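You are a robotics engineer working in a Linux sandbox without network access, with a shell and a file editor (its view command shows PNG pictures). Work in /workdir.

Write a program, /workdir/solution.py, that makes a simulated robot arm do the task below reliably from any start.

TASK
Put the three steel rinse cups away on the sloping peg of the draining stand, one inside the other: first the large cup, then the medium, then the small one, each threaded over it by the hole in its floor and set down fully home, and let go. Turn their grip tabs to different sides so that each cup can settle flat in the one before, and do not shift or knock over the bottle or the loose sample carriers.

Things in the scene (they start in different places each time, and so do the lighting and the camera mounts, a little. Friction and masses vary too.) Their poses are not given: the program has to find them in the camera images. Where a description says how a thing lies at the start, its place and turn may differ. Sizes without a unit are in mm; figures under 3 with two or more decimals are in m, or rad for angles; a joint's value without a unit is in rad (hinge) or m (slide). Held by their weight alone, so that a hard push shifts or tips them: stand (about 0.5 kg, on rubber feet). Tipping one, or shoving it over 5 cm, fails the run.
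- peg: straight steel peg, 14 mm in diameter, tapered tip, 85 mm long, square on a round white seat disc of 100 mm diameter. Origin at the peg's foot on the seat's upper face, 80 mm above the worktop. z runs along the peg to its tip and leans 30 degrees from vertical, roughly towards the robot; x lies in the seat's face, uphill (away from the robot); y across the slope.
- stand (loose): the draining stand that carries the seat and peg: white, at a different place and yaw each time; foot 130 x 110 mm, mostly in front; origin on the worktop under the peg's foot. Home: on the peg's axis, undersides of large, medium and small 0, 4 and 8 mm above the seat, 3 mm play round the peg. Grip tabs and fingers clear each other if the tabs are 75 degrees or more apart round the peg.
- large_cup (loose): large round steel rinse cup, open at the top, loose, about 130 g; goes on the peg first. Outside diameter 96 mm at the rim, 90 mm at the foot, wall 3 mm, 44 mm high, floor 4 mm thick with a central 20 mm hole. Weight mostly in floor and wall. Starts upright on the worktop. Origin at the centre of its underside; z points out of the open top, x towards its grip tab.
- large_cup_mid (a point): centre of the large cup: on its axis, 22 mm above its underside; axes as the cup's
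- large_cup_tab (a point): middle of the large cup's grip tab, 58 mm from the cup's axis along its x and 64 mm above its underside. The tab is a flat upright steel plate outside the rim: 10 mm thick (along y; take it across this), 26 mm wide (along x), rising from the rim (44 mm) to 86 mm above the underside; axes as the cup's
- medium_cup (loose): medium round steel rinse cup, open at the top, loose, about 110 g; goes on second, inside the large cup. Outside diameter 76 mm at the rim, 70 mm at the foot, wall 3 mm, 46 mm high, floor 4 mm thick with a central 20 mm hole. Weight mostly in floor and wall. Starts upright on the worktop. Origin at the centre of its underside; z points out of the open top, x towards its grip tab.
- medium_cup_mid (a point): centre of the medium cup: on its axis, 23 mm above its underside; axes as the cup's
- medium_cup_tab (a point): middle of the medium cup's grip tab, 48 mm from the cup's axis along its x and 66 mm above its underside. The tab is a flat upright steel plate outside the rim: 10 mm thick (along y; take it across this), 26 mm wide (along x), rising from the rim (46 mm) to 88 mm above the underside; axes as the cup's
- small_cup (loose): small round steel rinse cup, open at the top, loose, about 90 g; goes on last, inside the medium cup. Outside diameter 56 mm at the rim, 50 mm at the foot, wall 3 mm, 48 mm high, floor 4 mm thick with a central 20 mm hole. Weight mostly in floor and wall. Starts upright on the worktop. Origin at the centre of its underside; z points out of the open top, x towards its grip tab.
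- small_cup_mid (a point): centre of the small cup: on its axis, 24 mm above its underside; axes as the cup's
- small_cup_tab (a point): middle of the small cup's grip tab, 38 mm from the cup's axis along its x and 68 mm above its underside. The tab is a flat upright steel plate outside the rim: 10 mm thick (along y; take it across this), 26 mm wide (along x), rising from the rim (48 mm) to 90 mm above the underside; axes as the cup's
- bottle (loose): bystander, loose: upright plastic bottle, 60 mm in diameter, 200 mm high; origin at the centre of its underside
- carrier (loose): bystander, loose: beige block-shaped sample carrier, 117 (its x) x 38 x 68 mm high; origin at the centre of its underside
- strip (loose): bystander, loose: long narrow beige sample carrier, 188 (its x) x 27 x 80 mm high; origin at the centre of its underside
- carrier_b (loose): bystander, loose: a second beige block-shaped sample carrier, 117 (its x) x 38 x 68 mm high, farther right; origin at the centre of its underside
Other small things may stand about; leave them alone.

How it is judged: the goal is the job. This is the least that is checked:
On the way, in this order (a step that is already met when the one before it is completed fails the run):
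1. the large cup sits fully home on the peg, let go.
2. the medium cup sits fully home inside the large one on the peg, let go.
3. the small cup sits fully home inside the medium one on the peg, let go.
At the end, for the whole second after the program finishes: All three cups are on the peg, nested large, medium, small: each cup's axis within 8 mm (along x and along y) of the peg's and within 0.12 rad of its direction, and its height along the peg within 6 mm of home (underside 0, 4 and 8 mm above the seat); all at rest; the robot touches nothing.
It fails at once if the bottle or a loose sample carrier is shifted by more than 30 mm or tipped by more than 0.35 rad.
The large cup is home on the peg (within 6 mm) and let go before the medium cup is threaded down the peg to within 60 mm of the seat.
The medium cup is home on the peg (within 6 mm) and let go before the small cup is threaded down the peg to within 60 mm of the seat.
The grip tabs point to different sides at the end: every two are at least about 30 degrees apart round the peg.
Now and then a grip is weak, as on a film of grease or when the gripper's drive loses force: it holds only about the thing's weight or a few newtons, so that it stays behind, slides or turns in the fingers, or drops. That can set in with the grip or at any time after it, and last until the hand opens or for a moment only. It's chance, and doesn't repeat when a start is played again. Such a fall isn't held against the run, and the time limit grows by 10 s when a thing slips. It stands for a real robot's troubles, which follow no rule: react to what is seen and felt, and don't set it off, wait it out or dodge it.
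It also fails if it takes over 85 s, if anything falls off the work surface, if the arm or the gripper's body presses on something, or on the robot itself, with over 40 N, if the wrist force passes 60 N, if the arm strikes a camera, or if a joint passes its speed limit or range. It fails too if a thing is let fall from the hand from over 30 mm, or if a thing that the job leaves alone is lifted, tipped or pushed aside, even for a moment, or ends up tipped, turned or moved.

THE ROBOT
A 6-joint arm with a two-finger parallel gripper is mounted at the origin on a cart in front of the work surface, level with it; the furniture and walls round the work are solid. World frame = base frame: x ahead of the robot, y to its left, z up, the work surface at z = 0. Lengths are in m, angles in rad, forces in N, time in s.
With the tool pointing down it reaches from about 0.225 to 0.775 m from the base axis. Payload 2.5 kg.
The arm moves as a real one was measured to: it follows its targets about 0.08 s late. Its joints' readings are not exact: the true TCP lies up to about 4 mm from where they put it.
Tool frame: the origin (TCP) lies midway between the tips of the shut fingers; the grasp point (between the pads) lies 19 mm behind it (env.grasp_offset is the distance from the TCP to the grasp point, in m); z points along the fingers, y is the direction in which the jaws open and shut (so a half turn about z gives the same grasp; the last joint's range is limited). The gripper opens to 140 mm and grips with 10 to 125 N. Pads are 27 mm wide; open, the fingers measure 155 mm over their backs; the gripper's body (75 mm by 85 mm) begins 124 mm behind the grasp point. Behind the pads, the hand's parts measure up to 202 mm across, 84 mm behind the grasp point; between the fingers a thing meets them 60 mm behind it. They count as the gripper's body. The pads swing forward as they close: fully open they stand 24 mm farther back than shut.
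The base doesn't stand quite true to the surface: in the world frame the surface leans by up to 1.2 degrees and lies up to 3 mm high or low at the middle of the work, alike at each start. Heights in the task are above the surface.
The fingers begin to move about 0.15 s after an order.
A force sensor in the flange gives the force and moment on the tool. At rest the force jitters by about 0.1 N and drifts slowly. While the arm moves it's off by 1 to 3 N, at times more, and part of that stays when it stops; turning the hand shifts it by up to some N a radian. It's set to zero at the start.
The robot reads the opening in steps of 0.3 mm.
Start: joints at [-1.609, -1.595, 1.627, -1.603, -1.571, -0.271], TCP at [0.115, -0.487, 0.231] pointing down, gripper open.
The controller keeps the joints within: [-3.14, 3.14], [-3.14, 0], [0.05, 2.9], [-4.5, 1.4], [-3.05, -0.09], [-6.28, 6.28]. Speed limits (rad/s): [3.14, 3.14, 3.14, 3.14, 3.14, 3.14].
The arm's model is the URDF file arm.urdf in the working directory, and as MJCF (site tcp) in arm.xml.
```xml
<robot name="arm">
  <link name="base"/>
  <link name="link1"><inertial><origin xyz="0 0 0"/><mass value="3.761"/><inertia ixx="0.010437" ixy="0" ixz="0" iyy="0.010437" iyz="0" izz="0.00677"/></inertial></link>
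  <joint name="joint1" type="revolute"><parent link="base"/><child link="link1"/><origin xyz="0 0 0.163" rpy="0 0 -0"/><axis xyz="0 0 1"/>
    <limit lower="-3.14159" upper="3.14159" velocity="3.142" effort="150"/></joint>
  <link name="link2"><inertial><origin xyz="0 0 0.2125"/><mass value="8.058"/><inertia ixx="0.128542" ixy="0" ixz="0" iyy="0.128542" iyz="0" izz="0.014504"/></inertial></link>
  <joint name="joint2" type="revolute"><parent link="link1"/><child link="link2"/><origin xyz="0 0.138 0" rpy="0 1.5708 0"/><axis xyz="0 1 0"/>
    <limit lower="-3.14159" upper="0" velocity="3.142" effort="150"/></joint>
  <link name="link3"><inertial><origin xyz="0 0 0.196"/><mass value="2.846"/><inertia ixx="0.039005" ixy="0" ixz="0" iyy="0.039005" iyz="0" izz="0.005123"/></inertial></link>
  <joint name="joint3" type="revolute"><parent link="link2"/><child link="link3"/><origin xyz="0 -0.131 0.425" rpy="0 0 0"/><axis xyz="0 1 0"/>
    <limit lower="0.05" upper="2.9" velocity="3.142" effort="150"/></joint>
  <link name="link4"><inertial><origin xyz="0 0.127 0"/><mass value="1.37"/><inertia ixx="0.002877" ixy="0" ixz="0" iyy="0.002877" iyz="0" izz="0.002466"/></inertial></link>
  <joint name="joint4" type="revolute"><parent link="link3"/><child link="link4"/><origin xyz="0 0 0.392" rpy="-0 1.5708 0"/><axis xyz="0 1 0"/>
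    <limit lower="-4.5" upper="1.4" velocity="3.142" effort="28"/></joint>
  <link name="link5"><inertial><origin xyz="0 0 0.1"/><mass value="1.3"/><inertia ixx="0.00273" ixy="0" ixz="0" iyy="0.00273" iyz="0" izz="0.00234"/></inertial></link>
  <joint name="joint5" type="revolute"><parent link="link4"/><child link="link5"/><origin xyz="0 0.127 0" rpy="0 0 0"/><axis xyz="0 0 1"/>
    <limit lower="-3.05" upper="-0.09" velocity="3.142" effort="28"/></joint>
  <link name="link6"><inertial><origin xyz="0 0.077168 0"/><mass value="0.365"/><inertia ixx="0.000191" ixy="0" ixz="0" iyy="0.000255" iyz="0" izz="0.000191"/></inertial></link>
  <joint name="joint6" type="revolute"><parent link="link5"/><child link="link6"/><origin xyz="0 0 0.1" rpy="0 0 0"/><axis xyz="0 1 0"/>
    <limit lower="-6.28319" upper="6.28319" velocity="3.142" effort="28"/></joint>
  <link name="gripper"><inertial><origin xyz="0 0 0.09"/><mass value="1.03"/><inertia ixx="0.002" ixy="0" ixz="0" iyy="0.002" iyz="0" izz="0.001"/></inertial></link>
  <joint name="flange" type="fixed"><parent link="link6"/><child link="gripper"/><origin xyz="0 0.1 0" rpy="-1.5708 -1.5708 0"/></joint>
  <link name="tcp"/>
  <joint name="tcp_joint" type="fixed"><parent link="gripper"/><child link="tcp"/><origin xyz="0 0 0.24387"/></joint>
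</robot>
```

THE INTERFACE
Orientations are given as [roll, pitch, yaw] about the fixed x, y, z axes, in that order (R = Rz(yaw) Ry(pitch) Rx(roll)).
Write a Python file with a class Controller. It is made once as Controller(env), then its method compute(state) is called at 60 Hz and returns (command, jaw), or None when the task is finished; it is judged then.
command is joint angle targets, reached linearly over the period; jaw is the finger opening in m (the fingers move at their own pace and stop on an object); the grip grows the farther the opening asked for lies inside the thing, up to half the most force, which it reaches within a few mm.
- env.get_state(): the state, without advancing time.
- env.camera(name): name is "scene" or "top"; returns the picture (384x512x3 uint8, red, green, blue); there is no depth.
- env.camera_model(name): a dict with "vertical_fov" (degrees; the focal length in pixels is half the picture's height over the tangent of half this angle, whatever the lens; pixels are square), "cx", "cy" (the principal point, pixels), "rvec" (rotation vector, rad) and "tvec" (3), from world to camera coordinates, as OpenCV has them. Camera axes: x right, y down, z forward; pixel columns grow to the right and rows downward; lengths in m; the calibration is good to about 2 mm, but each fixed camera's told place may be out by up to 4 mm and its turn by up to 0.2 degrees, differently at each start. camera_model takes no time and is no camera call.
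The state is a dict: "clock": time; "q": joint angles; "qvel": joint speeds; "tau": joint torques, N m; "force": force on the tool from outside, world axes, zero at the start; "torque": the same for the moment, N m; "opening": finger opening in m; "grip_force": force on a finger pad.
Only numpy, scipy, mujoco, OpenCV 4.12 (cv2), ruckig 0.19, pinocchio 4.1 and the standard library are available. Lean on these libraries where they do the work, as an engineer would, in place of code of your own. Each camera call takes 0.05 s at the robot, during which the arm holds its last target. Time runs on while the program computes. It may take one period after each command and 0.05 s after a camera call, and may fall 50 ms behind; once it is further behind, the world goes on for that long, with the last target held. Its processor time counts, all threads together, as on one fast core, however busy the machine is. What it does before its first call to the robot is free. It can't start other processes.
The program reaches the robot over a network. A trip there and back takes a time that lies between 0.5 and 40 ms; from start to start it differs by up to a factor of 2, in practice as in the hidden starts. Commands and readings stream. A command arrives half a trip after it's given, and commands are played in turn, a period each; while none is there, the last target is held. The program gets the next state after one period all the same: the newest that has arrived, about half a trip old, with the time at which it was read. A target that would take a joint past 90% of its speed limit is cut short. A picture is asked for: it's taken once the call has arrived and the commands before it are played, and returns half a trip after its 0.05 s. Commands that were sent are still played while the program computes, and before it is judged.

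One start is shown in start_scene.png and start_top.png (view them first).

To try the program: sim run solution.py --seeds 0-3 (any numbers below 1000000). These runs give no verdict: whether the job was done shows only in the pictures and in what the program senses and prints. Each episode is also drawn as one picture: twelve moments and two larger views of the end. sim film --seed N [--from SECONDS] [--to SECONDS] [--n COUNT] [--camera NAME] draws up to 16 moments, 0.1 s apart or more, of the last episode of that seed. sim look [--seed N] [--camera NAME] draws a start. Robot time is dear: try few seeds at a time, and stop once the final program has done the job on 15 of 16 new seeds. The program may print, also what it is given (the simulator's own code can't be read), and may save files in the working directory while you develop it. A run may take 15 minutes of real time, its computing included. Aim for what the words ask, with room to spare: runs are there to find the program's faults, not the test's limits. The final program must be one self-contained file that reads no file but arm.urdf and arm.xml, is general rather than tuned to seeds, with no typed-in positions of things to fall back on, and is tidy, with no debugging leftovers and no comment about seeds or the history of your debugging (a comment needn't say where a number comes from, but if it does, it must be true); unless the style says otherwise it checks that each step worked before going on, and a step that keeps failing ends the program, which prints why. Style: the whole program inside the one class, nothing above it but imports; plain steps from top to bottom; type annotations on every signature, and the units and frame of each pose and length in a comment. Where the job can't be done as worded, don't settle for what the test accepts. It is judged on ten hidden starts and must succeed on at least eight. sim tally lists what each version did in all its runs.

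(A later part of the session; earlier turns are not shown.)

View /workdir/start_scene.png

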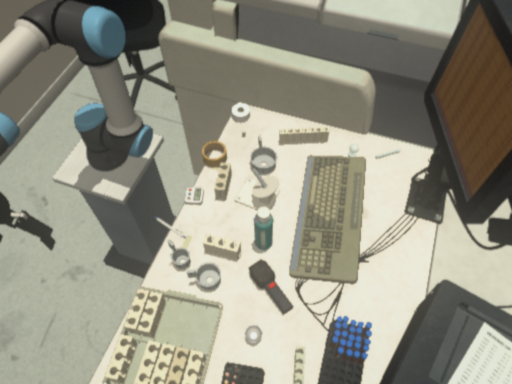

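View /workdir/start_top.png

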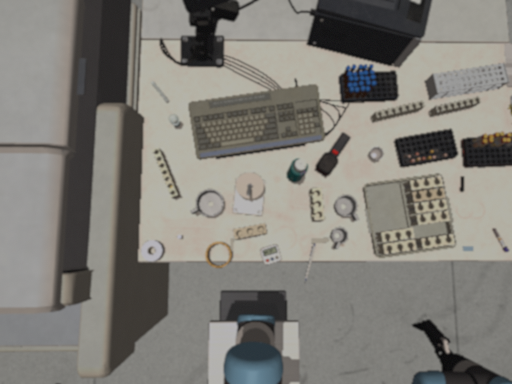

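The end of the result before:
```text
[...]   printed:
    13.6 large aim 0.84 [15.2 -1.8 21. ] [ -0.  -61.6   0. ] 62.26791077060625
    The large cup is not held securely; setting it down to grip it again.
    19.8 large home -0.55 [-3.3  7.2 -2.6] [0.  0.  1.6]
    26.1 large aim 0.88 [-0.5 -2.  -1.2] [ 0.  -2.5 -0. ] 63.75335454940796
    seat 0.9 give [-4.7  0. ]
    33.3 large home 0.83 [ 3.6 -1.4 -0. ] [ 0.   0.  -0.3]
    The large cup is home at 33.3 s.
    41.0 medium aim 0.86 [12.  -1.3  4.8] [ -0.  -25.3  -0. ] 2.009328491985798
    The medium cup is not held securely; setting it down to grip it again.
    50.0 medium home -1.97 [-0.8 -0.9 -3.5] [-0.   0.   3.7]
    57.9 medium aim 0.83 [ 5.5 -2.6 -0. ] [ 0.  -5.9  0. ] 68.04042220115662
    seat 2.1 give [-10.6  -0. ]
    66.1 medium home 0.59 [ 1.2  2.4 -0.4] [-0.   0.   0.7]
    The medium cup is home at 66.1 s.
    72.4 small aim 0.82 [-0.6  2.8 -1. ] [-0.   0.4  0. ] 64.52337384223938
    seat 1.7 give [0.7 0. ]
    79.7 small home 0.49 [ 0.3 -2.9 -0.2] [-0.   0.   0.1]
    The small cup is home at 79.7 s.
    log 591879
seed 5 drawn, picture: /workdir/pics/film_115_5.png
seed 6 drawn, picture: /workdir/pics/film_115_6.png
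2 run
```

```bash
cd /workdir; python - <<'E'
s=open('solution.py').read()
s=''.join(l for l in s.splitlines(True) if not any(k in l for k in ('{name} aim"','{name} home"','print("seat"')))
s=s.replace('"""Nest three rinse cups on the sloping peg of a draining stand."""\n','')
s=s.replace("key=lambda option: option[0]","key=itemgetter(0)").replace("key=lambda option: option[1]","key=itemgetter(1)").replace("key=lambda guess: -guess[0]","key=itemgetter(0), reverse=True")
s=s.replace("from typing","from operator import itemgetter\nfrom typing")
open('solution.py','w').write(s)
E
cat -n solution.py | sed -n 1,420p
```

```bash
cd /workdir; cat -n solution.py | sed -n '421,$p'; awk 'length>120{print FILENAME":"NR}' solution.py
```

```text
     1	from collections import deque
     2	from collections.abc import Generator, Sequence
     3	from itertools import product
     4	from operator import itemgetter
     5	from typing import Any
     6	
     7	import cv2
     8	import mujoco
     9	import numpy as np
    10	from scipy import ndimage
    11	from scipy.interpolate import CubicSpline
    12	from scipy.spatial.transform import Rotation
    13	
    14	
    15	class Controller:
    16	    """Finds things by comparing the pictures with a ray-cast model, then picks, aims and threads.
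    17	
    18	    Lengths are in m, angles in rad, forces in N, times in s. A pose is a 4x4 matrix in the world
    19	    frame unless a comment names another frame. The "hand" frame is the tool frame turned over:
    20	    origin at the TCP, z up towards the wrist, y along the jaws' travel.
    21	    `seen` holds one pose per camera for each thing, so the cameras' own errors stay in it and
    22	    cancel when the held cup is compared with the peg.
    23	    """
    24	
    25	    PERIOD = 1 / 60  # s
    26	    CAMERAS = ("top", "scene")
    27	    # Rim radius (m), wall height (m), underside above the seat when home (m),
    28	    # and the tab's turn round the peg away from downhill (rad).
    29	    CUPS = {"large": (0.048, 0.044, 0.000, 0.0),
    30	            "medium": (0.038, 0.046, 0.004, -1.45),
    31	            "small": (0.028, 0.048, 0.008, 1.45)}
    32	    PEG_LENGTH = 0.085  # m, along the peg from the seat
    33	    HOVER = 0.108  # m, along the peg from the seat to the underside of the cup being aimed
    34	    TRAVEL = 0.275  # m, world z of the TCP at which a held cup clears the bottle
    35	    PARTITION = 0.41  # m, world y of the face of the fixed partition on the left
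    36	    GAP = 0.036  # m, jaw opening round a tab
    37	    # Sideways offsets (m, cup frame) for successive tries at the peg's tip.
    38	    NUDGES = ((0, 0), (0, 0), (0.004, 0.004), (-0.004, -0.004), (0.004, -0.004), (-0.004, 0.004))
    39	    # World places (m) of the TCP where the arm hides nothing from the cameras.
    40	    LOOKOUTS = ((0.23, -0.21, 0.25), (0.32, 0.0, 0.25), (0.25, 0.19, 0.25))
    41	    # Usual brightness of the drawn layers, as a share of the lit worktop's. For each part: its
    42	    # ambient light, its direct light, then what some components of its normal add.
    43	    SHADING = np.float32([0.6, 0.4,  # worktop
    44	                          0.58, 0.4,  # seat
    45	                          0.42, 0.4, 0.18,  # foot
    46	                          0.42, 0.4, 0.18,  # foot's rim
    47	                          0.5, 0.3,  # screws
    48	                          0.34, 0.32, 0.15,  # other steel things
    49	                          0.34, 0.32, 0, 0, 0.15])  # the thing's own steel
    50	    TRIES = 4
    51	
    52	    def __init__(self, env: Any) -> None:
    53	        cv2.setNumThreads(1)
    54	        self.env = env
    55	        self.arm = mujoco.MjModel.from_xml_path("arm.xml")
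    56	        self.arm_data = mujoco.MjData(self.arm)
    57	        self.peg = self.pose([0, 0, 0.08], [0, -np.pi / 6, 0])  # peg in the stand's frame
    58	        self.build_scene()
    59	        # Candidate places on the worktop within reach: world x, y, z in m.
    60	        x, y = np.meshgrid(np.arange(0.33, 0.75, 0.003), np.arange(-0.45, 0.40, 0.003), indexing="ij")
    61	        self.grid = np.stack([x, y, 0 * x], -1)
    62	        self.cameras = [self.read_camera_model(name) for name in self.CAMERAS]
    63	        self.seen: dict[str, np.ndarray] = {}
    64	        self.light = np.zeros(2)  # world dx/dz, dy/dz towards the lamp
    65	        self.lookout = self.LOOKOUTS[1]
    66	        self.misses: list[np.ndarray] = []  # world x, y (m) where the jaws shut on nothing
    67	        self.level = 0.0  # m, how much too high the two cameras together place things
    68	        self.state = env.get_state()
    69	        self.wrenches = deque([np.zeros(6)], maxlen=10)  # latest forces (N) and moments (N m), world axes
    70	        self.rest = np.zeros(6)  # the same when the hand last stood still, touching nothing
    71	        self.q = np.array(self.state["q"], float)  # rad, joint targets
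    72	        self.jaw = self.GAP
    73	        self.flip = self.pose([0, 0, 0], [np.pi, 0, 0])  # hand in the tool frame
    74	        if self.hand(self.q)[0, 0] < 0:
    75	            self.flip = self.pose([0, 0, 0], [0, np.pi, 0])
    76	        self.script = self.job()
    77	
    78	    def compute(self, state: dict[str, Any]) -> tuple[np.ndarray, float] | None:
    79	        self.state = state
    80	        self.wrenches.append(np.r_[state["force"], state["torque"]])
    81	        try:
    82	            next(self.script)
    83	        except StopIteration:
    84	            return None
    85	        except RuntimeError as reason:
    86	            print(f"Stopped: {reason}")
    87	            return None
    88	        return self.q.copy(), self.jaw
    89	
    90	    # ------------------------------------------------------------------ the job
    91	
    92	    def job(self) -> Generator[None, None, None]:
    93	        views = yield from self.sweep()
    94	        self.survey(views)
    95	        yield from self.wait(0.1)
    96	        for name in self.CUPS:
    97	            yield from self.put_away(name)
    98	            print(f"The {name} cup is home at {self.state['clock']:.1f} s.")
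    99	
   100	    def sweep(self) -> Generator[None, None, list[list[np.ndarray]]]:
   101	        """Pictures from the start pose and from each lookout, so the arm's shadow falls differently."""
   102	        views = [self.take_pictures()]
   103	        for place in self.LOOKOUTS:
   104	            yield from self.move([self.pose(place)])
   105	            views.append(self.take_pictures())
   106	        return views
   107	
   108	    def survey(self, views: list[list[np.ndarray]]) -> None:
   109	        """Find everything in the brightest of the views, and the lookout that shades the stand least."""
   110	        self.use_brightest(views)
   111	        self.find_bottle()
   112	        self.find_stand()
   113	        # Plain cases first, so that a doubtful cup cannot take another's place.
   114	        for name in [name for name in self.CUPS if not self.search_cup(name, 1, 0.75)]:
   115	            self.find_cup(name)
   116	        # With everything drawn, a neighbour or a shadow no longer passes for a tab.
   117	        if min(self.likeness(name, self.seen[name], self.light) for name in ("stand", *self.CUPS)) < 0.78:
   118	            for name in self.CUPS:
   119	                self.refine(name, self.seen[name], [], (1, 1), with_light=True)
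   120	                self.seen[name] = self.find_tab(name, self.seen[name])
   121	        self.level = 0.85 * np.mean([self.seen[name][:, 2, 3] for name in ("stand", *self.CUPS)])
   122	        window = self.window(0, "stand", self.seen["stand"][0])
   123	        self.lookout = self.LOOKOUTS[np.argmax([view[0][window].mean() for view in views[1:]] * np.array([1, 1.02, 1]))]
   124	
   125	    def put_away(self, name: str) -> Generator[None, None, None]:
   126	        if self.quality(name, self.seen[name]) < 0.5:  # shifted since the survey, or only in the arm's shadow
   127	            self.search_cup(name, 2, 0.7)
   128	        for _ in range(self.TRIES):
   129	            backdrop = self.find_backdrop()
   130	            start = self.on_worktop(name)
   131	            grip = self.choose_grip(name, start)  # hand in the cup's frame
   132	            seated = (yield from self.pick(name, start @ grip)) and (yield from self.deliver(name, start, grip, backdrop))
   133	            yield from self.let_go()
   134	            yield from self.stand_back()
   135	            if self.is_home(name):
   136	                return
   137	            if self.search_cup(name, 1, 0.75):
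   138	                continue
   139	            self.use_brightest((yield from self.sweep()))
   140	            if self.is_home(name):
   141	                return
   142	            if not seated:
   143	                self.find_cup(name)
   144	            elif not self.search_cup(name, 2, 0.7):
   145	                print(f"The {name} cup was felt to seat and is nowhere else, but the pictures do not confirm it.")
   146	                self.seen[name] = self.as_seen(self.on_peg(name, self.CUPS[name][2]))
   147	                return
   148	        raise RuntimeError(f"the {name} cup is not home after {self.TRIES} tries")
   149	
   150	    def choose_grip(self, name: str, cup: np.ndarray) -> np.ndarray:
   151	        """Hand in the cup's frame: on the tab, leaning as little as clears bottle and partition."""
   152	        radius, height = self.CUPS[name][:2]
   153	        options = []
   154	        for roll, pitch in product(np.radians(np.arange(-10, 11, 2)), np.radians([-10, 0, 10])):
   155	            grip = self.pose([radius + 0.010, 0, height + 0.010], [roll, pitch, np.pi])
   156	            options.append((min(self.room(cup @ grip), 0.012) - 0.03 * abs(roll) - 0.015 * abs(pitch), grip))
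   157	        return max(options, key=itemgetter(0))[1]
   158	
   159	    def room(self, hand: np.ndarray) -> float:
   160	        """Gap (m) between the part-open hand at a world pose and the bottle or the partition."""
   161	        outline = np.array([[x * i, y * j, z, 1] for x, y, z in (  # m, hand frame
   162	            (0.015, 0.030, 0.03), (0.020, 0.052, 0.10), (0.020, 0.062, 0.14), (0.020, 0.068, 0.19),
   163	            (0.038, 0.043, 0.145)) for i in (-1, 1) for j in np.linspace(-1, 1, 5)])
   164	        points = outline @ hand.T
   165	        to_bottle = np.linalg.norm(points[:, :2] - self.seen["bottle"][0, :2, 3], axis=1) - 0.03
   166	        return min(to_bottle[points[:, 2] < 0.215].min(initial=1), self.PARTITION - points[:, 1].max())
   167	
   168	    def pick(self, name: str, grasp: np.ndarray) -> Generator[None, None, bool]:
   169	        """Come down on the tab at the world hand pose `grasp` and grip it; True if the grip is firm."""
   170	        self.jaw = self.GAP
   171	        yield from self.move([self.at_height(self.hand(self.q), 0.24), self.at_height(grasp, 0.24),
   172	                              self.shifted(grasp, [0, 0, 0.045])])
   173	        yield from self.settle()
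   174	        if not (yield from self.slide(np.array([0, 0, -0.045]), 0.05, 6.0)):
   175	            print(f"The fingers met something on the way down to the {name} cup.")
   176	            return False
   177	        yield from self.wait(0.1)
   178	        self.jaw = 0.0
   179	        yield from self.wait(0.5)
   180	        if not self.firm():
   181	            print(f"The {name} cup's tab is not firmly gripped.")
   182	            if not self.holding():
   183	                self.misses.append(grasp[:2, 3])
   184	            return False
   185	        return True
   186	
   187	    def deliver(self, name: str, start: np.ndarray, grip: np.ndarray,
   188	                backdrop: list[np.ndarray]) -> Generator[None, None, bool]:
   189	        """Bring the held cup home on the peg (True), or back to its world pose `start` if that fails."""
   190	        held = grip  # hand in the cup's frame, as last measured
   191	        yield from self.carry(self.on_peg(name, self.HOVER) @ grip)
   192	        for attempt, nudge in enumerate(self.NUDGES):
   193	            yield from self.wait(0.25)
   194	            if not self.holding():
   195	                break
   196	            held, quality = self.aim(name, grip, backdrop, attempt > 0)
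   197	            slip = self.coordinates(np.linalg.inv(grip) @ held)
   198	            yield from self.wait(0.1)
   199	            if quality < 0.45 or abs(slip[4]) > 0.3 or slip[2] > 0.02 or not self.firm():
   200	                print(f"The {name} cup is not held securely; setting it down to grip it again.")
   201	                break
   202	            if (yield from self.thread(name, self.pose([*nudge, 0]) @ held)):
   203	                return True
   204	        if self.holding():
   205	            yield from self.put_back(start, grip, held)
   206	        else:
   207	            print(f"The {name} cup has slipped out of the fingers.")
   208	        return False
   209	
   210	    def carry(self, goal: np.ndarray) -> Generator[None, None, None]:
   211	        """Lift, cross on the robot's side of the bottle and come down at the world hand pose `goal`."""
   212	        up, over = self.at_height(self.hand(self.q), self.TRAVEL), self.at_height(goal, self.TRAVEL)
   213	        route = [up, over, goal]
   214	        bottle = self.seen["bottle"][0, :3, 3]
   215	        share = (bottle[1] - up[1, 3]) / (over[1, 3] - up[1, 3] + 1e-9)
   216	        if 0.1 < share < 0.9:
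   217	            via = self.coordinates(up) * (1 - share) + self.coordinates(over) * share
   218	            if abs(via[0] + 0.03 - bottle[0]) < 0.11:
   219	                via[0] = bottle[0] - 0.14
   220	                route.insert(1, self.pose(via[:3], via[3:]))
   221	        yield from self.move(route)
   222	
   223	    def aim(self, name: str, grip: np.ndarray, backdrop: list[np.ndarray], bumped: bool) -> tuple[np.ndarray, float]:
   224	        """Measure the held cup against the peg: the hand in the cup's frame, and the fit's quality."""
   225	        hand = self.hand(self.state["q"])
   226	        self.use_pictures(self.take_pictures())
   227	        self.seen["hand"] = self.as_seen(hand)
   228	        pivot = self.pose([0, 0, self.env.grasp_offset])  # between the pads, in the hand frame
   229	        # The pads let the cup turn about the hand's y and slide along its x and z, m.
   230	        slides = np.mgrid[-0.018:0.018:19j, -0.008:0.008:9j, -0.028:0.014:22j].reshape(3, 1, -1).T @ hand[:3, :3].T
   231	        guesses = []
   232	        for turn in np.radians([0, -10, *range(10, 81, 10)]):
   233	            poses = self.as_seen(hand @ pivot @ self.pose([0, 0, 0], [0, turn, 0]) @ np.linalg.inv(grip @ pivot))
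   234	            score = sum(self.correlate(camera, name, pose, pose[:3, 3] + slides) for camera, pose in enumerate(poses))
   235	            guesses.append((score.max() - 0.2 * abs(turn), self.shifted(poses, slides[score.argmax(), 0])))
   236	        guesses = [poses for _, poses in sorted(guesses, key=itemgetter(0), reverse=True)[:4]]
   237	        guesses.insert(1, self.as_seen(hand @ np.linalg.inv(grip)))
   238	        plain, self.backdrop, options = self.backdrop, backdrop, []
   239	        for poses in guesses:
   240	            options.append(self.refine(name, poses, [1], (1, 1, 1, 1)))
   241	            if options[-1][1] > 0.72:
   242	                break
   243	        poses, quality = self.refine(name, max(options, key=itemgetter(1))[0], [1], (2, 2))
   244	        self.seen[name], self.backdrop = poses, plain
   245	        if bumped:
   246	            self.follow_stand()
   247	        del self.seen["hand"]
   248	        return np.linalg.inv(self.from_seen(poses)) @ hand, quality
   249	
   250	    def thread(self, name: str, grip: np.ndarray) -> Generator[None, None, bool]:
   251	        """Lower the cup along the peg by feel. True if it is down; otherwise it is drawn off again."""
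   252	        home = self.CUPS[name][2]
   253	        hover = self.on_peg(name, self.HOVER) @ grip
   254	        axis = (self.on_worktop("stand") @ self.peg)[:3, 2]
   255	        # From the force sensor in the flange to the cup's hole, m in world axes.
   256	        lever = self.on_peg(name, self.HOVER)[:3, 3] - (hover @ [0, 0, 0.244, 1])[:3]
   257	        yield from self.move([hover])
   258	        yield from self.settle()
   259	        height = self.HOVER
   260	        # Height to reach (m along the peg), speed (m/s) and the resistance that stops it (N).
   261	        for goal, speed, limit in ((self.PEG_LENGTH - 0.012, 0.025, 4.0), (home + 0.008, 0.04, 5.0),
   262	                                   (home - 0.008, 0.01, 3.0)):
   263	            free = yield from self.slide(axis * (goal - height), speed, limit, lever)
   264	            height = self.HOVER + (self.hand(self.q) - hover)[:3, 3] @ axis
   265	            if not free:
   266	                break
   267	        if height < home + 0.015:
   268	            return True
   269	        print(f"The {name} cup stopped {1000 * (height - home):.0f} mm short of home.")
   270	        if self.holding() and not (yield from self.slide(axis * (self.HOVER - height), 0.04, 12.0, lever)):
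   271	            if self.holding():
   272	                raise RuntimeError(f"the {name} cup is jammed on the peg")
   273	        return False
   274	
   275	    def put_back(self, start: np.ndarray, grip: np.ndarray, held: np.ndarray) -> Generator[None, None, None]:
   276	        """Set a cup down at the world pose `start`; `grip` and `held` are the hand in its frame before and now."""
   277	        turn = self.coordinates(np.linalg.inv(grip) @ held)[4]
   278	        for lean in np.linspace(np.clip(turn, -0.5, 0.2), 0, 4):
   279	            goal = start @ grip @ self.pose([0, 0, 0], [0, lean, 0])
   280	            if self.room(goal) > 0.01:
   281	                break
   282	        yield from self.carry(self.shifted(goal, [0, 0, 0.08]))
   283	        yield from self.settle()
   284	        yield from self.slide(np.array([0, 0, -0.08]), 0.035, 5.0)
   285	
   286	    def let_go(self) -> Generator[None, None, None]:
   287	        self.jaw = max(self.jaw, 0.028)
   288	        yield from self.wait(0.5)
   289	        yield from self.move([self.hand(self.q) @ self.pose([0, 0, 0.07])])
   290	
   291	    def stand_back(self) -> Generator[None, None, None]:
   292	        """Take the arm out of both cameras' way and take new pictures."""
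   293	        yield from self.move([self.at_height(self.hand(self.q), 0.24), self.pose(self.lookout)])
   294	        yield from self.wait(0.1)
   295	        self.use_pictures(self.take_pictures())
   296	
   297	    def is_home(self, name: str) -> bool:
   298	        """Whether the pictures show the cup home on the peg. Measures the stand anew as well."""
   299	        self.seen.pop(name, None)
   300	        poses, quality = self.refine(name, self.as_seen(self.on_peg(name, self.CUPS[name][2])), [2])
   301	        if quality > 0.2:
   302	            self.seen[name] = poses
   303	        self.follow_stand()
   304	        error = self.coordinates(np.linalg.inv(self.on_peg(name, self.CUPS[name][2])) @ self.from_seen(poses))
   305	        if quality > 0.2 and np.abs(error[:2]).max() < 0.009 and error[2] < 0.006:
   306	            return True
   307	        self.seen.pop(name, None)
   308	        return False
   309	
   310	    # ------------------------------------------------------------------ poses
   311	
   312	    @staticmethod
   313	    def pose(position: Sequence[float], angles: Sequence[float] = (0, 0, 0)) -> np.ndarray:
   314	        """Pose from a position (m) and roll, pitch, yaw (rad)."""
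   315	        matrix = np.eye(4)
   316	        matrix[:3, :3] = Rotation.from_euler("xyz", angles).as_matrix()
   317	        matrix[:3, 3] = position
   318	        return matrix
   319	
   320	    @staticmethod
   321	    def coordinates(pose: np.ndarray) -> np.ndarray:
   322	        """Position (m) and roll, pitch, yaw (rad) of a pose."""
   323	        return np.r_[pose[:3, 3], Rotation.from_matrix(pose[:3, :3]).as_euler("xyz")]
   324	
   325	    def shifted(self, pose: np.ndarray, offset: Sequence[float]) -> np.ndarray:
   326	        """The pose moved by `offset` (m, world axes)."""
   327	        return self.pose(offset) @ pose
   328	
   329	    def at_height(self, pose: np.ndarray, z: float) -> np.ndarray:
   330	        """The pose raised to at least world height `z` (m)."""
   331	        return self.shifted(pose, [0, 0, max(z - pose[2, 3], 0)])
   332	
   333	    def on_worktop(self, name: str) -> np.ndarray:
   334	        """World pose of a thing on the worktop, whose height is known better than it is seen."""
   335	        pose = self.seen[name][0].copy()
   336	        pose[2, 3] = self.seen[name][:, 2, 3].mean() - self.level
   337	        across, eyes = self.sight_lines(self.seen[name][:, :3, 3])
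   338	        target = sum(a @ eye for a, eye in zip(across, eyes)) - sum(across)[:, 2] * pose[2, 3]
   339	        pose[:2, 3] = np.linalg.solve(sum(across)[:2, :2], target[:2])
   340	        return pose
   341	
   342	    def on_peg(self, name: str, height: float) -> np.ndarray:
   343	        """World pose of a cup on the peg's axis, its underside `height` (m) above the seat."""
   344	        return self.on_worktop("stand") @ self.peg @ self.pose([0, 0, height], [0, 0, np.pi + self.CUPS[name][3]])
   345	
   346	    def as_seen(self, pose: np.ndarray) -> np.ndarray:
   347	        """Where each camera shows a world pose that is near the stand."""
   348	        return self.seen["stand"] @ np.linalg.inv(self.on_worktop("stand")) @ pose
   349	
   350	    def from_seen(self, poses: np.ndarray) -> np.ndarray:
   351	        """World pose of a thing that the cameras show near the stand."""
   352	        return (self.on_worktop("stand") @ np.linalg.inv(self.seen["stand"]) @ poses).mean(0)
   353	
   354	    # ------------------------------------------------------------------ motion
   355	
   356	    def hand(self, q: np.ndarray) -> np.ndarray:
   357	        """World pose of the hand at joint angles `q`."""
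   358	        self.arm_data.qpos[:] = q
   359	        mujoco.mj_kinematics(self.arm, self.arm_data)
   360	        tool = np.eye(4)
   361	        tool[:3, :3] = self.arm_data.site_xmat[0].reshape(3, 3)
   362	        tool[:3, 3] = self.arm_data.site_xpos[0]
   363	        return tool @ self.flip
   364	
   365	    def joints(self, goal: np.ndarray, q: np.ndarray) -> np.ndarray:
   366	        """Joint angles near `q` that put the hand at the world pose `goal`."""
   367	        jacobian = np.zeros((6, 6))
   368	        for _ in range(30):
   369	            now = self.hand(q)
   370	            error = np.r_[goal[:3, 3] - now[:3, 3], cv2.Rodrigues(goal[:3, :3] @ now[:3, :3].T)[0].ravel()]
   371	            if np.abs(error).max() < 2e-5:
   372	                return q
   373	            mujoco.mj_comPos(self.arm, self.arm_data)
   374	            mujoco.mj_jacSite(self.arm, self.arm_data, jacobian[:3], jacobian[3:], 0)
   375	            step = np.linalg.solve(jacobian.T @ jacobian + 1e-5 * np.eye(6), jacobian.T @ error)
   376	            q = np.clip(q + np.clip(step, -0.3, 0.3), *(self.arm.jnt_range + [0.03, -0.03]).T)
   377	        raise RuntimeError(f"the arm cannot reach {goal[:3, 3].round(3)}")
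   378	
   379	    def move(self, route: list[np.ndarray]) -> Generator[None, None, None]:
   380	        """Take the hand through world poses in straight minimum-jerk legs with rounded corners."""
   381	        points = np.array([self.coordinates(pose) for pose in (self.hand(self.q), *route)])
   382	        legs = np.diff(points, axis=0)
   383	        length, turn = np.linalg.norm(legs[:, :3], axis=1), np.linalg.norm(legs[:, 3:], axis=1)
   384	        spans = np.max([np.sqrt(length * 2.6), length * 2.6, np.sqrt(turn * 0.7), turn * 0.8], 0) + 0.02  # s
   385	        starts = np.r_[0, np.cumsum(spans[:-1] - 0.3 * np.minimum(spans[:-1], spans[1:]))]
   386	        times = np.linspace(0, starts[-1] + spans[-1], 12 * len(legs) + 1)
   387	        phase = np.clip((times[:, None] - starts) / spans, 0, 1)
   388	        knots = [self.q]
   389	        for point in (points[0] + (phase**3 * (10 - 15 * phase + 6 * phase**2)) @ legs)[1:]:
   390	            knots.append(self.joints(self.pose(point[:3], point[3:]), knots[-1]))
   391	        path = CubicSpline(times, knots, bc_type="clamped")
   392	        stretch = max(1.0, np.abs(path(times, 1)).max() / 2.4)  # keeps the joints under 2.4 rad/s
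   393	        for time in np.linspace(0, times[-1], int(times[-1] * stretch / self.PERIOD) + 2)[1:]:
   394	            self.q = path(time)
   395	            yield
   396	
   397	    def slide(self, way: np.ndarray, speed: float, limit: float,
   398	              lever: np.ndarray | None = None) -> Generator[None, None, bool]:
   399	        """Move the hand by `way` (m, world axes) at `speed` (m/s).
   400	
   401	        Stops and returns False if it is resisted by `limit` (N) or loses what it grips. With a
   402	        `lever` (m, world axes, from the flange), it gives way to side forces that act at its end.
   403	        """
   404	        start, length = self.hand(self.q), np.linalg.norm(way)
   405	        along, aside = way / length, np.zeros(3)
   406	        for travel in np.linspace(0, length, int(length / speed / self.PERIOD) + 2)[1:]:
   407	            self.q = self.joints(self.shifted(start, along * travel + aside), self.q)
   408	            yield
   409	            load = (self.wrenches[-1] + self.wrenches[-2]) / 2 - self.rest
   410	            if -load[:3] @ along > limit or (self.jaw == 0 and not self.holding()):
   411	                reached = (self.hand(self.state["q"]) - start)[:3, 3] @ along
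   412	                self.q = self.joints(self.shifted(start, along * min(reached, travel) + aside), self.q)
   413	                return False
   414	            if lever is not None and -load[:3] @ along < 2.0:
   415	                push = np.cross(load[3:], lever) / (lever @ lever)  # N; the moment shows it far better than the force
   416	                push -= along * (push @ along)
   417	                size = np.linalg.norm(push) + 1e-9
   418	                aside += push / size * np.clip(0.015 * (size - 0.3), 0, 0.012) * self.PERIOD
   419	        return True
   420
```

```text
   421	    def settle(self) -> Generator[None, None, None]:
   422	        """Stand still and note the force sensor's reading."""
   423	        yield from self.wait(0.35)
   424	        self.rest = np.mean(self.wrenches, 0)
   425	
   426	    def wait(self, seconds: float) -> Generator[None, None, None]:
   427	        for _ in range(round(seconds / self.PERIOD)):
   428	            yield
   429	
   430	    def holding(self) -> bool:
   431	        """Whether the shut jaws stand a tab's thickness apart."""
   432	        return 0.004 < self.state["opening"] < 0.014
   433	
   434	    def firm(self) -> bool:
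   435	        return self.holding() and self.state["grip_force"] > 30
   436	
   437	    # ------------------------------------------------------------------ finding things
   438	
   439	    def take_pictures(self) -> list[np.ndarray]:
   440	        return [self.env.camera(name).astype(np.float32) for name in self.CAMERAS]
   441	
   442	    def use_brightest(self, views: list[list[np.ndarray]]) -> None:
   443	        """Work from the brightest value each pixel has in the views, which leaves out the arm's shadow."""
   444	        evened = [[picture * (np.median(first) / np.median(picture)) for picture, first in zip(view, views[0])] for view in views]
   445	        self.use_pictures(list(np.max(evened, 0)))
   446	
   447	    def use_pictures(self, pictures: list[np.ndarray]) -> None:
   448	        """Work from these pictures; mark what is too dark or coloured for cup or stand, and broad dark ground."""
   449	        self.colour, self.grey, self.foreign, self.backdrop = pictures, [], [], []
   450	        for camera, picture in enumerate(pictures):
   451	            worktop = np.percentile(self.sample(camera, picture, self.grid[::4, ::4]), 75, axis=(0, 1))
   452	            red, green, blue = np.moveaxis(picture / worktop.astype(np.float32), -1, 0)
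   453	            tint = np.hypot(red - green, blue - green) / (green + 0.1)
   454	            self.grey.append(cv2.cvtColor(picture, cv2.COLOR_RGB2GRAY))
   455	            self.foreign.append(np.clip(np.maximum(12 * (tint - 0.16), 15 * (0.3 - green)), 0, 1))
   456	            self.backdrop.append(np.minimum(cv2.morphologyEx(green, cv2.MORPH_CLOSE, np.ones((37, 37))), 1))
   457	
   458	    def find_bottle(self) -> None:
   459	        """The bottle is the upright blue-green column."""
   460	        score = 0
   461	        for camera, picture in enumerate(self.colour):
   462	            red, green, blue = np.moveaxis(picture, -1, 0)
   463	            tint = cv2.GaussianBlur(np.clip((np.minimum(green, blue) - red) / (green + 20), 0, 0.3), (0, 0), 4)
   464	            score += sum(self.sample(camera, tint, self.grid + [0, 0, z]) for z in np.arange(0.02, 0.15, 0.03))
   465	        self.seen["bottle"] = np.array([self.pose(self.grid[self.peaks(score, 1)[0]])] * 2)
   466	
   467	    def find_stand(self) -> None:
   468	        """Fit the stand and the light's direction together, starting from the likeliest pegs."""
   469	        lights = [slope * np.array([np.cos(a), np.sin(a)])
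   470	                  for slope, count in ((0, 1), (0.2, 6), (0.45, 10), (0.75, 14), (1.15, 18))
   471	                  for a in np.arange(count) * 2 * np.pi / count]
   472	        options = []
   473	        for guess in self.guess_stands():
   474	            self.light = np.zeros(2)
   475	            poses, _ = self.refine("stand", np.array([guess] * 2), [2], (1, 1))
   476	            self.light = max(lights, key=lambda light: self.likeness("stand", poses, light))
   477	            poses = max((poses @ self.pose([0, 0, 0], [0, 0, yaw]) for yaw in np.radians(np.arange(-24, 25, 4))),
   478	                        key=lambda turned: self.likeness("stand", turned, self.light))
   479	            poses, _ = self.refine("stand", poses, [2], (1, 1, 1, 1), with_light=True)
   480	            options.append((self.likeness("stand", poses, self.light), poses, self.light))
   481	            if options[-1][0] > 0.65:
   482	                break
   483	        likeness, poses, self.light = max(options, key=itemgetter(0))
   484	        if likeness < 0.4:
   485	            raise RuntimeError("the stand is not to be seen")
   486	        self.seen["stand"], _ = self.refine("stand", poses, [2], (2, 2), with_light=True)
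   487	
   488	    def guess_stands(self) -> list[np.ndarray]:
   489	        """World poses of the stand at which both pictures show a darker or other-coloured bar on an even disc."""
   490	        yaws = np.radians(np.arange(-40, 41, 10))
   491	        # Points on the seat and on the peg's axis, m in the stand's frame.
   492	        on_seat = [self.peg @ [r * np.cos(a), r * np.sin(a), 0, 1] for r in (0.018, 0.034) for a in np.arange(10) * np.pi / 5]
   493	        on_peg = [self.peg @ [0, 0, height, 1] for height in np.arange(0.005, 0.07, 0.015)]
   494	        score = np.ones((len(yaws), *self.grid.shape[:2]))
   495	        for camera, grey in enumerate(self.grey):
   496	            hue = np.log(cv2.GaussianBlur(self.colour[camera], (0, 0), 0.7) + 5)
   497	            picture = np.dstack([grey, hue - hue.mean(-1, keepdims=True)])
   498	            seat = np.array([self.sample(camera, picture, self.grid + point[:3]) for point in on_seat])
   499	            shade, tint = np.median(seat[..., 0], 0), seat[:10, ..., 1:].mean(0)
   500	            white = np.percentile(shade, 75)
   501	            shade_spread = np.abs(seat[..., 0] - shade).mean(0) + 0.03 * white + np.maximum(0.5 * white - shade, 0)
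   502	            tint_spread = np.linalg.norm(seat[:10, ..., 1:] - tint, axis=-1).mean(0) + 0.01
   503	            for layer, yaw in zip(score, yaws):
   504	                turn = self.pose([0, 0, 0], [0, 0, yaw])
   505	                bar = np.array([self.sample(camera, picture, self.grid + (turn @ point)[:3]) for point in on_peg])
   506	                mean, spread = bar.mean(0), bar.std(0)
   507	                darker = np.maximum(shade - mean[..., 0], 0) / (shade_spread + spread[..., 0] / 2)
   508	                other = np.linalg.norm(mean[..., 1:] - tint, axis=-1) / (tint_spread + np.linalg.norm(spread[..., 1:], axis=-1))
   509	                layer *= 0.5 + ndimage.maximum_filter(darker + other, 5)
   510	        cells = self.peaks(self.free_places(ndimage.gaussian_filter(score.max(0), 1), "stand", 0.07), 4)
   511	        return [self.pose(self.grid[cell], [0, 0, yaws[score[:, cell[0], cell[1]].argmax()]]) for cell in cells]
   512	
   513	    def follow_stand(self) -> None:
   514	        """Take a new fit of the stand if it has plainly been shifted."""
   515	        before = self.seen["stand"]
   516	        poses, quality = self.refine("stand", before, [], (1, 1, 2))
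   517	        if np.linalg.norm(poses - before) > 0.002 and quality > max(self.quality("stand", before) + 0.05, 0.6):
   518	            self.seen["stand"] = poses
   519	
   520	    def find_cup(self, name: str) -> None:
   521	        if not self.search_cup(name, 5, 0.55):
   522	            raise RuntimeError(f"the {name} cup is not to be seen upright on the worktop")
   523	
   524	    def search_cup(self, name: str, count: int, needed: float) -> bool:
   525	        """Match a tabless cup all over the worktop and fit the `count` best places; True if one scores `needed`."""
   526	        score = np.zeros((2, *self.grid.shape[:2]), np.float32)
   527	        others, self.seen = self.seen, {}
   528	        for rows, columns, camera in product(np.array_split(range(score.shape[1]), 2),
   529	                                             np.array_split(range(score.shape[2]), 5), range(2)):
   530	            tile = self.grid[np.ix_(rows, columns)]
   531	            score[camera][np.ix_(rows, columns)] = self.correlate(
   532	                camera, name, self.pose(tile.mean((0, 1))), tile, tabs=False)
   533	        self.seen = others
   534	        score = ndimage.gaussian_filter(ndimage.maximum_filter(score, (1, 3, 3)).mean(0), 0.7)
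   535	        score -= ndimage.uniform_filter(self.sample(1, self.foreign[1], self.grid + [0, 0, 0.02]), 21)
   536	        options = []
   537	        for cell in self.peaks(self.free_places(score, name, self.CUPS[name][0] + 0.028), count):
   538	            poses, _ = self.refine(name, np.array([self.pose(self.grid[cell])] * 2), [], (1, 1, 1))
   539	            poses = self.find_tab(name, poses)
   540	            # On the worktop it is level with the stand, and the cameras differ about both alike (m).
   541	            top, scene = (poses - self.seen["stand"])[:, :3, 3]
   542	            astray = max(np.linalg.norm([*(top - scene), top[2]]) - 0.007, 0)
   543	            missed = sum(np.linalg.norm(poses[0, :2, 3] - miss) < self.CUPS[name][0] + 0.025 for miss in self.misses)
   544	            fit = (2 * self.likeness(name, poses, self.light) + self.quality(name, poses)) / 3
   545	            options.append((fit - 15 * astray - 0.1 * missed, poses))
   546	            if options[-1][0] > 0.7:
   547	                break
   548	        likeness, poses = max(options, key=itemgetter(0))
   549	        if likeness >= needed:
   550	            self.seen[name] = poses
   551	        return likeness >= needed
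   552	
   553	    def free_places(self, score: np.ndarray, name: str, gap: float) -> np.ndarray:
   554	        """The grid's score, struck out beyond reach and within `gap` (m) of the other known things."""
   555	        free = np.linalg.norm(self.grid, axis=-1) < 0.8
   556	        for other, poses in self.seen.items():
   557	            if other != name:
   558	                free &= np.linalg.norm((self.grid - poses[0, :3, 3])[..., :2], axis=-1) > gap
   559	        return np.where(free, score, -1)
   560	
   561	    def find_tab(self, name: str, poses: np.ndarray) -> np.ndarray:
   562	        """Turn a cup about its axis to where it fits best; a close call goes to the robot's side."""
   563	        yaws = np.arange(24) * np.pi / 12
   564	        turns = [self.pose([0, 0, 0], [0, 0, yaw]) for yaw in yaws]
   565	        poses = np.array([self.pose(pose[:3, 3]) for pose in poses])
   566	        costs = 250.0 * (np.cos(yaws) > -0.2)
   567	        tabs = poses[0, :2, 3] + (self.CUPS[name][0] + 0.01) * np.c_[np.cos(yaws), np.sin(yaws)]
   568	        for miss in self.misses:
   569	            costs[np.linalg.norm(tabs - miss, axis=1) < 0.02] += 1000
   570	        for camera, pose in enumerate(poses):
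   571	            window = self.window(camera, name, pose @ self.pose([-0.012, 0, 0]), 4)
   572	            picture = self.grey[camera][window]
   573	            bare = self.render(camera, name, pose, self.light, window, 1, tabs=False, backdrop=False)
   574	            region = self.region(bare)
   575	            gains = self.fit_shading(bare[region], picture[region])[0]
   576	            patches = cv2.medianBlur(self.grey[camera].clip(0, 255).astype(np.uint8), 13)[window]
   577	            for index, turn in enumerate(turns):
   578	                layers = self.render(camera, name, pose @ turn, self.light, window, 1, backdrop=False)
   579	                # Behind the cup is either plain worktop or some broad patch of another shade.
   580	                things = layers[..., 4:] @ gains[2:]
   581	                misfit = (picture - things - [layers[..., 2:4] @ gains[:2], layers[..., 2] * patches]) / (0.05 * picture.max())
   582	                plain, other = np.log1p(misfit**2)
   583	                costs[index] += np.minimum(plain, other + 0.2)[bare[..., 1] < 0.05].sum()
   584	        return self.refine(name, poses @ turns[costs.argmin()], [2])[0]
   585	
   586	    def find_backdrop(self) -> list[np.ndarray]:
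   587	        """Per camera, how much brighter than drawn each pixel round the stand is: the undrawn clutter."""
   588	        backdrop = []
   589	        for camera, pose in enumerate(self.seen["stand"]):
   590	            window = self.window(camera, "stand", pose @ self.pose([-0.04, 0, 0.1]), 16)
   591	            ratio = self.grey[camera][window] / (self.render(camera, "stand", pose, self.light, window, 2)[..., 2:] @ self.SHADING + 0.01)
   592	            backdrop.append(self.backdrop[camera].copy())
   593	            backdrop[-1][window] *= ratio / np.percentile(ratio, 70)
   594	        return backdrop
   595	
   596	    def correlate(self, camera: int, name: str, pose: np.ndarray, places: np.ndarray,
   597	                  tabs: bool = True) -> np.ndarray:
   598	        """Correlation of the picture with the thing drawn at `pose` and moved to each world place."""
   599	        window = self.window(camera, name, pose)
   600	        layers = self.render(camera, name, pose, self.light, window, 1, tabs, backdrop=False)
   601	        corners = self.project(camera, places) - self.project(camera, pose[:3, 3]) + [window[1].start, window[0].start]
   602	        low = np.maximum(corners.min((0, 1)).astype(int) - 2, 0)
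   603	        high = corners.max((0, 1)).astype(int) + 3 + len(layers)
   604	        score = cv2.matchTemplate(self.grey[camera][low[1]:high[1], low[0]:high[0]], layers[..., 2:] @ self.SHADING,
   605	                                  cv2.TM_CCOEFF_NORMED, mask=self.region(layers).astype(np.float32))
   606	        score = np.nan_to_num(score, posinf=0, neginf=0)
   607	        return cv2.remap(score, (corners - low).astype(np.float32), None, cv2.INTER_LINEAR)
   608	
   609	    def refine(self, name: str, poses: np.ndarray, axes: list[int], samplings: Sequence[int] = (1, 1, 2, 2),
   610	               with_light: bool = False) -> tuple[np.ndarray, float]:
   611	        """Gauss-Newton fit of a thing's place in each picture and of its turn about its own `axes`.
   612	
   613	        Takes one step for each entry of `samplings` (rays per pixel width). Returns the pose for
   614	        each camera and the fit's quality.
   615	        """
   616	        unit = 0.06  # rad of turn, or slope of the light, per unit of step
   617	        extra = len(axes) + 2 * with_light
   618	        for sampling in samplings:
   619	            normal, gradient, pixel_moves = 1e-3 * np.eye(4 + extra), np.zeros(4 + extra), []
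   620	            for camera, pose in enumerate(poses):
   621	                matrix, eye = self.cameras[camera]
   622	                moves = np.linalg.inv(matrix).T[:2] * (matrix[2] @ (pose[:3, 3] - eye))  # m per pixel, world axes
   623	                pixel_moves.append(moves)
   624	                trials = [(self.shifted(pose, move / sampling), self.light) for move in moves]
   625	                trials += [(pose @ self.pose([0, 0, 0], unit * np.eye(3)[axis]), self.light) for axis in axes]
   626	                trials += [(pose, self.light + unit * change) for change in np.eye(2) if with_light]
   627	                window = self.window(camera, name, pose)
   628	                layers = self.render(camera, name, pose, self.light, window, sampling)
   629	                region = self.region(layers)
< truncated lines 210-223 >
...[:, :3, 3] = self.triangulate(poses[:, :3, 3] + [step[:2] @ pixel_moves[0], step[2:4] @ pixel_moves[1]])
   644	            if with_light:
   645	                self.light = self.light + unit * step[-2:]
   646	        return poses, self.quality(name, poses)
   647	
   648	    def likeness(self, name: str, poses: np.ndarray, light: np.ndarray) -> float:
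   649	        """How well the pictures round a thing agree with its drawing, both shaded as usual and refitted; up to 1."""
   650	        total = 0.0
   651	        for camera, pose in enumerate(poses):
   652	            window = self.window(camera, name, pose)
   653	            layers = self.render(camera, name, pose, light, window, 1, backdrop=False)
   654	            region = self.region(layers)
   655	            if name in self.CUPS:  # a tab may stand out against the dark beyond the worktop's edge
   656	                region &= (self.backdrop[camera][window] > 0.7) | (layers[..., 0] > 0.9)
   657	            if region.sum() > 100:
   658	                picture, drawn = self.grey[camera][window][region], layers[region]
   659	                contrast = np.log1p(((picture - np.median(picture)) / (0.05 * picture.max())) ** 2).mean()
   660	                total += 1 + np.log(self.fit_shading(drawn, picture)[1]).mean() / (contrast + 0.05)
   661	                usual = drawn[:, 2:] @ self.SHADING
   662	                spread = np.cov(picture / picture.mean(), usual / usual.mean())
   663	                total += 2 * spread[0, 1] / spread.trace()  # a correlation that also asks for equal contrast
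   664	                total -= 2 * np.average(self.foreign[camera][window][region], weights=drawn[:, 0] + 1e-6)
   665	        return total / 4
   666	
   667	    def quality(self, name: str, poses: np.ndarray) -> float:
   668	        """Share of the misfit round a thing that goes away when it is drawn there; up to 1."""
   669	        misfit = np.zeros(2)  # without the thing, with it
   670	        for camera, pose in enumerate(poses):
   671	            window = self.window(camera, name, pose)
   672	            drawings = [self.render(camera, name, pose, self.light, window, 1, present=present) for present in (False, True)]
   673	            region = self.region(drawings[1])
   674	            for index, layers in enumerate(drawings):
   675	                agreement = self.fit_shading(layers[region], self.grey[camera][window][region])[1]
   676	                misfit[index] += (20 - np.log(agreement).sum()) / (20 + region.sum())  # a few pixels prove nothing
   677	        return 1 - misfit[1] / misfit[0]
   678	
   679	    def fit_shading(self, layers: np.ndarray, picture: np.ndarray) -> tuple[np.ndarray, np.ndarray]:
   680	        """Brightness of each layer by robust regression, and how well each pixel agrees (0 to 1)."""
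   681	        basis = layers[:, 2:]
   682	        usual = basis @ self.SHADING
   683	        white = np.percentile(picture / (usual + 0.01), 65) if len(picture) else 1.0
   684	        weights = 1 / (1 + ((picture / white - usual) / 0.2) ** 2) ** 2
   685	        for _ in range(3):
   686	            gains = white * self.SHADING + self.regress(basis, picture - white * usual, weights)
   687	            weights = 1 / (1 + ((picture - basis @ gains) / (0.05 * white)) ** 2)
   688	        return gains, weights
   689	
   690	    @staticmethod
   691	    def regress(basis: np.ndarray, values: np.ndarray, weights: np.ndarray) -> np.ndarray:
   692	        """Weighted ridge regression."""
   693	        weighted = basis.T * weights.astype(float)
   694	        return np.linalg.solve(weighted @ basis + 0.3 * np.eye(len(weighted)), weighted @ values)
   695	
   696	    @staticmethod
   697	    def region(layers: np.ndarray) -> np.ndarray:
   698	        """Pixels on or just round the drawn thing that neither the bottle nor the hand hides."""
   699	        near = cv2.dilate(layers[..., 0], cv2.getStructuringElement(cv2.MORPH_ELLIPSE, (7, 7)))
   700	        return (near > 0.5) & (layers[..., 1] < 0.05)
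   701	
   702	    @staticmethod
   703	    def peaks(score: np.ndarray, count: int) -> list[tuple[int, int]]:
   704	        cells = np.argwhere(score == ndimage.maximum_filter(score, 15))
   705	        return [tuple(cell) for cell in cells[np.argsort(-score[tuple(cells.T)])[:count]]]
   706	
   707	    # ------------------------------------------------------------------ cameras and the drawn scene
   708	
   709	    def read_camera_model(self, name: str) -> tuple[np.ndarray, np.ndarray]:
   710	        """Matrix from world directions to homogeneous pixels, and the camera's world place (m)."""
   711	        model = self.env.camera_model(name)
   712	        rotation = cv2.Rodrigues(np.asarray(model["rvec"], float))[0]
   713	        focal = 192 / np.tan(np.radians(model["vertical_fov"]) / 2)
   714	        lens = np.array([[focal, 0, model["cx"]], [0, focal, model["cy"]], [0, 0, 1]])
   715	        return lens @ rotation, -rotation.T @ model["tvec"]
   716	
   717	    def project(self, camera: int, points: np.ndarray) -> np.ndarray:
   718	        """Pixel column and row of world points (m)."""
   719	        matrix, eye = self.cameras[camera]
   720	        pixels = (points - eye) @ matrix.T
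   721	        return pixels[..., :2] / pixels[..., 2:]
   722	
   723	    def sample(self, camera: int, picture: np.ndarray, points: np.ndarray) -> np.ndarray:
   724	        return cv2.remap(picture, self.project(camera, points).astype(np.float32), None, cv2.INTER_LINEAR)
   725	
   726	    def sight_lines(self, points: np.ndarray) -> tuple[list[np.ndarray], list[np.ndarray]]:
   727	        """For each camera's world point (m): the projector across its line of sight, and the camera's place."""
   728	        eyes = [eye for _, eye in self.cameras]
   729	        return [np.eye(3) - np.outer(ray, ray) / (ray @ ray) for ray in points - eyes], eyes
   730	
   731	    def triangulate(self, points: np.ndarray) -> np.ndarray:
   732	        """Slide each camera's world point (m) along its line of sight to where the lines pass closest."""
   733	        across, eyes = self.sight_lines(points)
   734	        middle = np.linalg.solve(sum(across), sum(a @ eye for a, eye in zip(across, eyes)))
   735	        return np.array([middle - a @ (middle - eye) for a, eye in zip(across, eyes)])
   736	
   737	    def window(self, camera: int, name: str, pose: np.ndarray, margin: int = 2) -> tuple[slice, slice]:
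   738	        """Square of pixel rows and columns that holds a thing."""
   739	        # A ball round the thing: centre in its own frame and radius, m.
   740	        centre, radius = ([-0.02, 0, 0.06], 0.108) if name == "stand" else ([0.012, 0, 0.038], self.CUPS[name][0] + 0.038)
   741	        point = (pose @ [*centre, 1])[:3]
   742	        matrix, eye = self.cameras[camera]
   743	        half = int(radius * np.linalg.norm(np.cross(matrix[0], matrix[2])) / (matrix[2] @ (point - eye))) + margin
   744	        column, row = np.clip(self.project(camera, point).round().astype(int), half, [511 - half, 383 - half])
   745	        return slice(row - half, row + half + 1), slice(column - half, column + half + 1)
   746	
   747	    def build_scene(self) -> None:
   748	        """Shapes for ray casting; sizes and places in m, in each thing's own frame."""
   749	        spec = mujoco.MjSpec()
   750	        bodies = {name: spec.worldbody.add_body(name=name, mocap=True)
   751	                  for name in ("worktop", "stand", "bottle", "hand", *self.CUPS)}
   752	        box, cylinder = {"type": mujoco.mjtGeom.mjGEOM_BOX}, {"type": mujoco.mjtGeom.mjGEOM_CYLINDER}
   753	        lean = Rotation.from_matrix(self.peg[:3, :3]).as_quat(scalar_first=True)
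   754	        peg = self.lathe(spec, "peg", [(0.001, 0), (0.007, 0), (0.007, 0.067), (0.0025, 0.085), (0.001, 0.085)], 10)
   755	        shapes = [("worktop", "worktop", dict(box, size=[0.6, 0.6, 0.01], pos=[0, 0, -0.0102])),
   756	                  ("stand", "peg", dict(peg, pos=self.peg[:3, 3], quat=lean)),
   757	                  ("stand", "seat", dict(cylinder, size=[0.05, 0.002, 0], pos=(self.peg @ [0, 0, -0.002, 1])[:3], quat=lean)),
   758	                  ("stand", "rim", dict(box, size=[0.0655, 0.0555, 0.002], pos=[-0.03, 0, 0.0055])),
   759	                  ("stand", "foot", dict(box, size=[0.063, 0.053, 0.001], pos=[-0.03, 0, 0.007])),
   760	                  *[("stand", "screw", dict(cylinder, size=[0.0035, 0.001, 0], pos=[x, y, 0.008]))
   761	                    for x, y in product((-0.082, 0.022), (-0.042, 0.042))],
   762	                  ("stand", "foot", dict(box, size=[0.015, 0.024, 0.028], pos=[0.006, 0, 0.033])),
   763	                  ("bottle", "blind", dict(cylinder, size=[0.03, 0.08, 0], pos=[0, 0, 0.08])),
   764	                  ("bottle", "blind", dict(cylinder, size=[0.02, 0.02, 0], pos=[0, 0, 0.18])),
   765	                  ("hand", "blind", dict(box, size=[0.016, 0.018, 0.04], pos=[0, 0, 0.038])),
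   766	                  ("hand", "blind", dict(box, size=[0.02, 0.04, 0.03], pos=[0, 0, 0.1])),
   767	                  ("hand", "blind", dict(box, size=[0.02, 0.06, 0.04], pos=[0, 0, 0.16])),
   768	                  ("hand", "blind", dict(cylinder, size=[0.043, 0.12, 0], pos=[0, 0, 0.265]))]
   769	        for name, (radius, height, _, _) in self.CUPS.items():
   770	            profile = [(0.01, 0), (radius - 0.003, 0), (radius, height), (radius - 0.003, height),
   771	                       (radius - 0.006, 0.004), (0.01, 0.004)]
   772	            shapes.append((name, name, self.lathe(spec, name, profile, 20)))
   773	            shapes.append((name, name, dict(box, size=[0.013, 0.005, 0.021], pos=[radius + 0.01, 0, height + 0.021], group=1)))
   774	        shapes.sort(key=lambda shape: list(bodies).index(shape[0]))
   775	        for body, _, shape in shapes:
   776	            bodies[body].add_geom(contype=0, conaffinity=0, **shape)
   777	        self.scene = spec.compile()
   778	        self.scene_data = mujoco.MjData(self.scene)
   779	        # By geom number; the last entry is for rays that hit nothing.
   780	        self.body_of = np.array([shape[0] for shape in shapes] + ["worktop"])
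   781	        self.part_of = np.array([shape[1] for shape in shapes] + ["worktop"])
   782	
   783	    @staticmethod
   784	    def lathe(spec: mujoco.MjSpec, name: str, profile: list[tuple[float, float]], sides: int) -> dict[str, Any]:
   785	        """Add the mesh made by turning a closed (radius, z) profile in m about z."""
   786	        swell = 1 + np.pi**2 / (3 * sides**2)  # gives the polygon the circle's mean radius
   787	        vertices = [[swell * r * np.cos(a), swell * r * np.sin(a), z]
   788	                    for r, z in profile for a in np.arange(sides) * 2 * np.pi / sides]
   789	        a = np.arange(len(vertices)).reshape(-1, sides)
   790	        b, c, d = np.roll(a, -1, 1), np.roll(a, (-1, -1), (0, 1)), np.roll(a, -1, 0)
   791	        spec.add_mesh(name=name, uservert=np.ravel(vertices), userface=np.stack([a, b, c, a, c, d], -1).ravel())
   792	        return {"type": mujoco.mjtGeom.mjGEOM_MESH, "meshname": name}
   793	
   794	    def cast(self, origin: np.ndarray, rays: np.ndarray, tabs: bool) -> tuple[np.ndarray, np.ndarray, np.ndarray]:
   795	        """Geom hit, distance in ray lengths and world normal, for rays from a world point (m)."""
   796	        geoms, reach, normals = np.zeros(len(rays), np.int32), np.zeros(len(rays)), np.zeros(rays.size)
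   797	        mujoco.mj_multiRay(self.scene, self.scene_data, origin, rays.ravel(), np.uint8([1, tabs, 0, 0, 0, 0]),
   798	                           True, -1, geoms, reach, normals, len(rays), 50.0)
   799	        return geoms, reach, normals.reshape(-1, 3)
   800	
   801	    def render(self, camera: int, name: str, pose: np.ndarray, light: np.ndarray, window: tuple[slice, slice],
   802	               sampling: int, tabs: bool = True, present: bool = True, backdrop: bool = True) -> np.ndarray:
   803	        """Draw a thing at a world pose among the others, as layers blurred like the pictures.
   804	
   805	        Layer 0 covers the thing and layer 1 the bottle and the hand; the picture is close to a
   806	        weighted sum of the rest (see SHADING).
   807	        """
   808	        placed = {other: poses[camera] for other, poses in self.seen.items()} | {name: pose}
   809	        placed["worktop"] = self.pose((pose if pose[2, 3] < 0.03 else placed["stand"])[:3, 3])
   810	        if not present:
   811	            del placed[name]
   812	        self.scene_data.mocap_pos[:] = [0, 0, -5]
   813	        for body, matrix in placed.items():
   814	            index = self.scene.body(body).mocapid[0]
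   815	            self.scene_data.mocap_pos[index] = matrix[:3, 3]
   816	            mujoco.mju_mat2Quat(self.scene_data.mocap_quat[index], matrix[:3, :3].ravel())
   817	        mujoco.mj_kinematics(self.scene, self.scene_data)
   818	        mujoco.mj_comPos(self.scene, self.scene_data)
   819	
   820	        matrix, eye = self.cameras[camera]
   821	        rows, columns = np.meshgrid(*[(np.arange(side.start * sampling, side.stop * sampling) + 0.5) / sampling - 0.5
   822	                                      for side in window], indexing="ij")
   823	        rays = np.stack([columns, rows, np.ones_like(rows)], -1).reshape(-1, 3) @ np.linalg.inv(matrix).T
   824	        geoms, reach, normals = self.cast(eye, rays, tabs)
   825	        towards = np.r_[light, 1] / np.hypot(np.linalg.norm(light), 1)
   826	        lamp = pose[:3, 3] + 10 * towards
   827	        lit = self.cast(lamp, eye + rays * reach[:, None] - lamp, tabs)[1] > 1 - 5e-5
   828	        sun = np.maximum(normals @ towards, 0) * lit
   829	
   830	        own, steel = self.body_of == name, np.isin(self.part_of, ["peg", *self.CUPS])
   831	        layers = [own[geoms], (self.part_of == "blind")[geoms]]
   832	        for part, axes in ((self.part_of == "worktop", []), (self.part_of == "seat", []), (self.part_of == "foot", [2]),
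   833	                           (self.part_of == "rim", [2]), (self.part_of == "screw", []),
   834	                           (steel & ~own, [2]), (steel & own, [0, 1, 2])):
   835	            cover = part[geoms]
   836	            layers += [cover, cover * sun, *(cover * normals[:, axis] for axis in axes)]
   837	        size = len(rows) // sampling
   838	        image = np.stack(layers, -1, dtype=np.float32).reshape(size, sampling, size, sampling, -1).mean((1, 3))
   839	        image = cv2.GaussianBlur(image, (0, 0), 0.9)
   840	        if backdrop:
   841	            image[..., 2:-5] *= self.backdrop[camera][window][..., None]  # all but the thing's own steel
   842	        return image
solution.py:132
solution.py:444
solution.py:492
solution.py:508
solution.py:581
solution.py:591
solution.py:643
solution.py:672
solution.py:740
solution.py:757
solution.py:773
```

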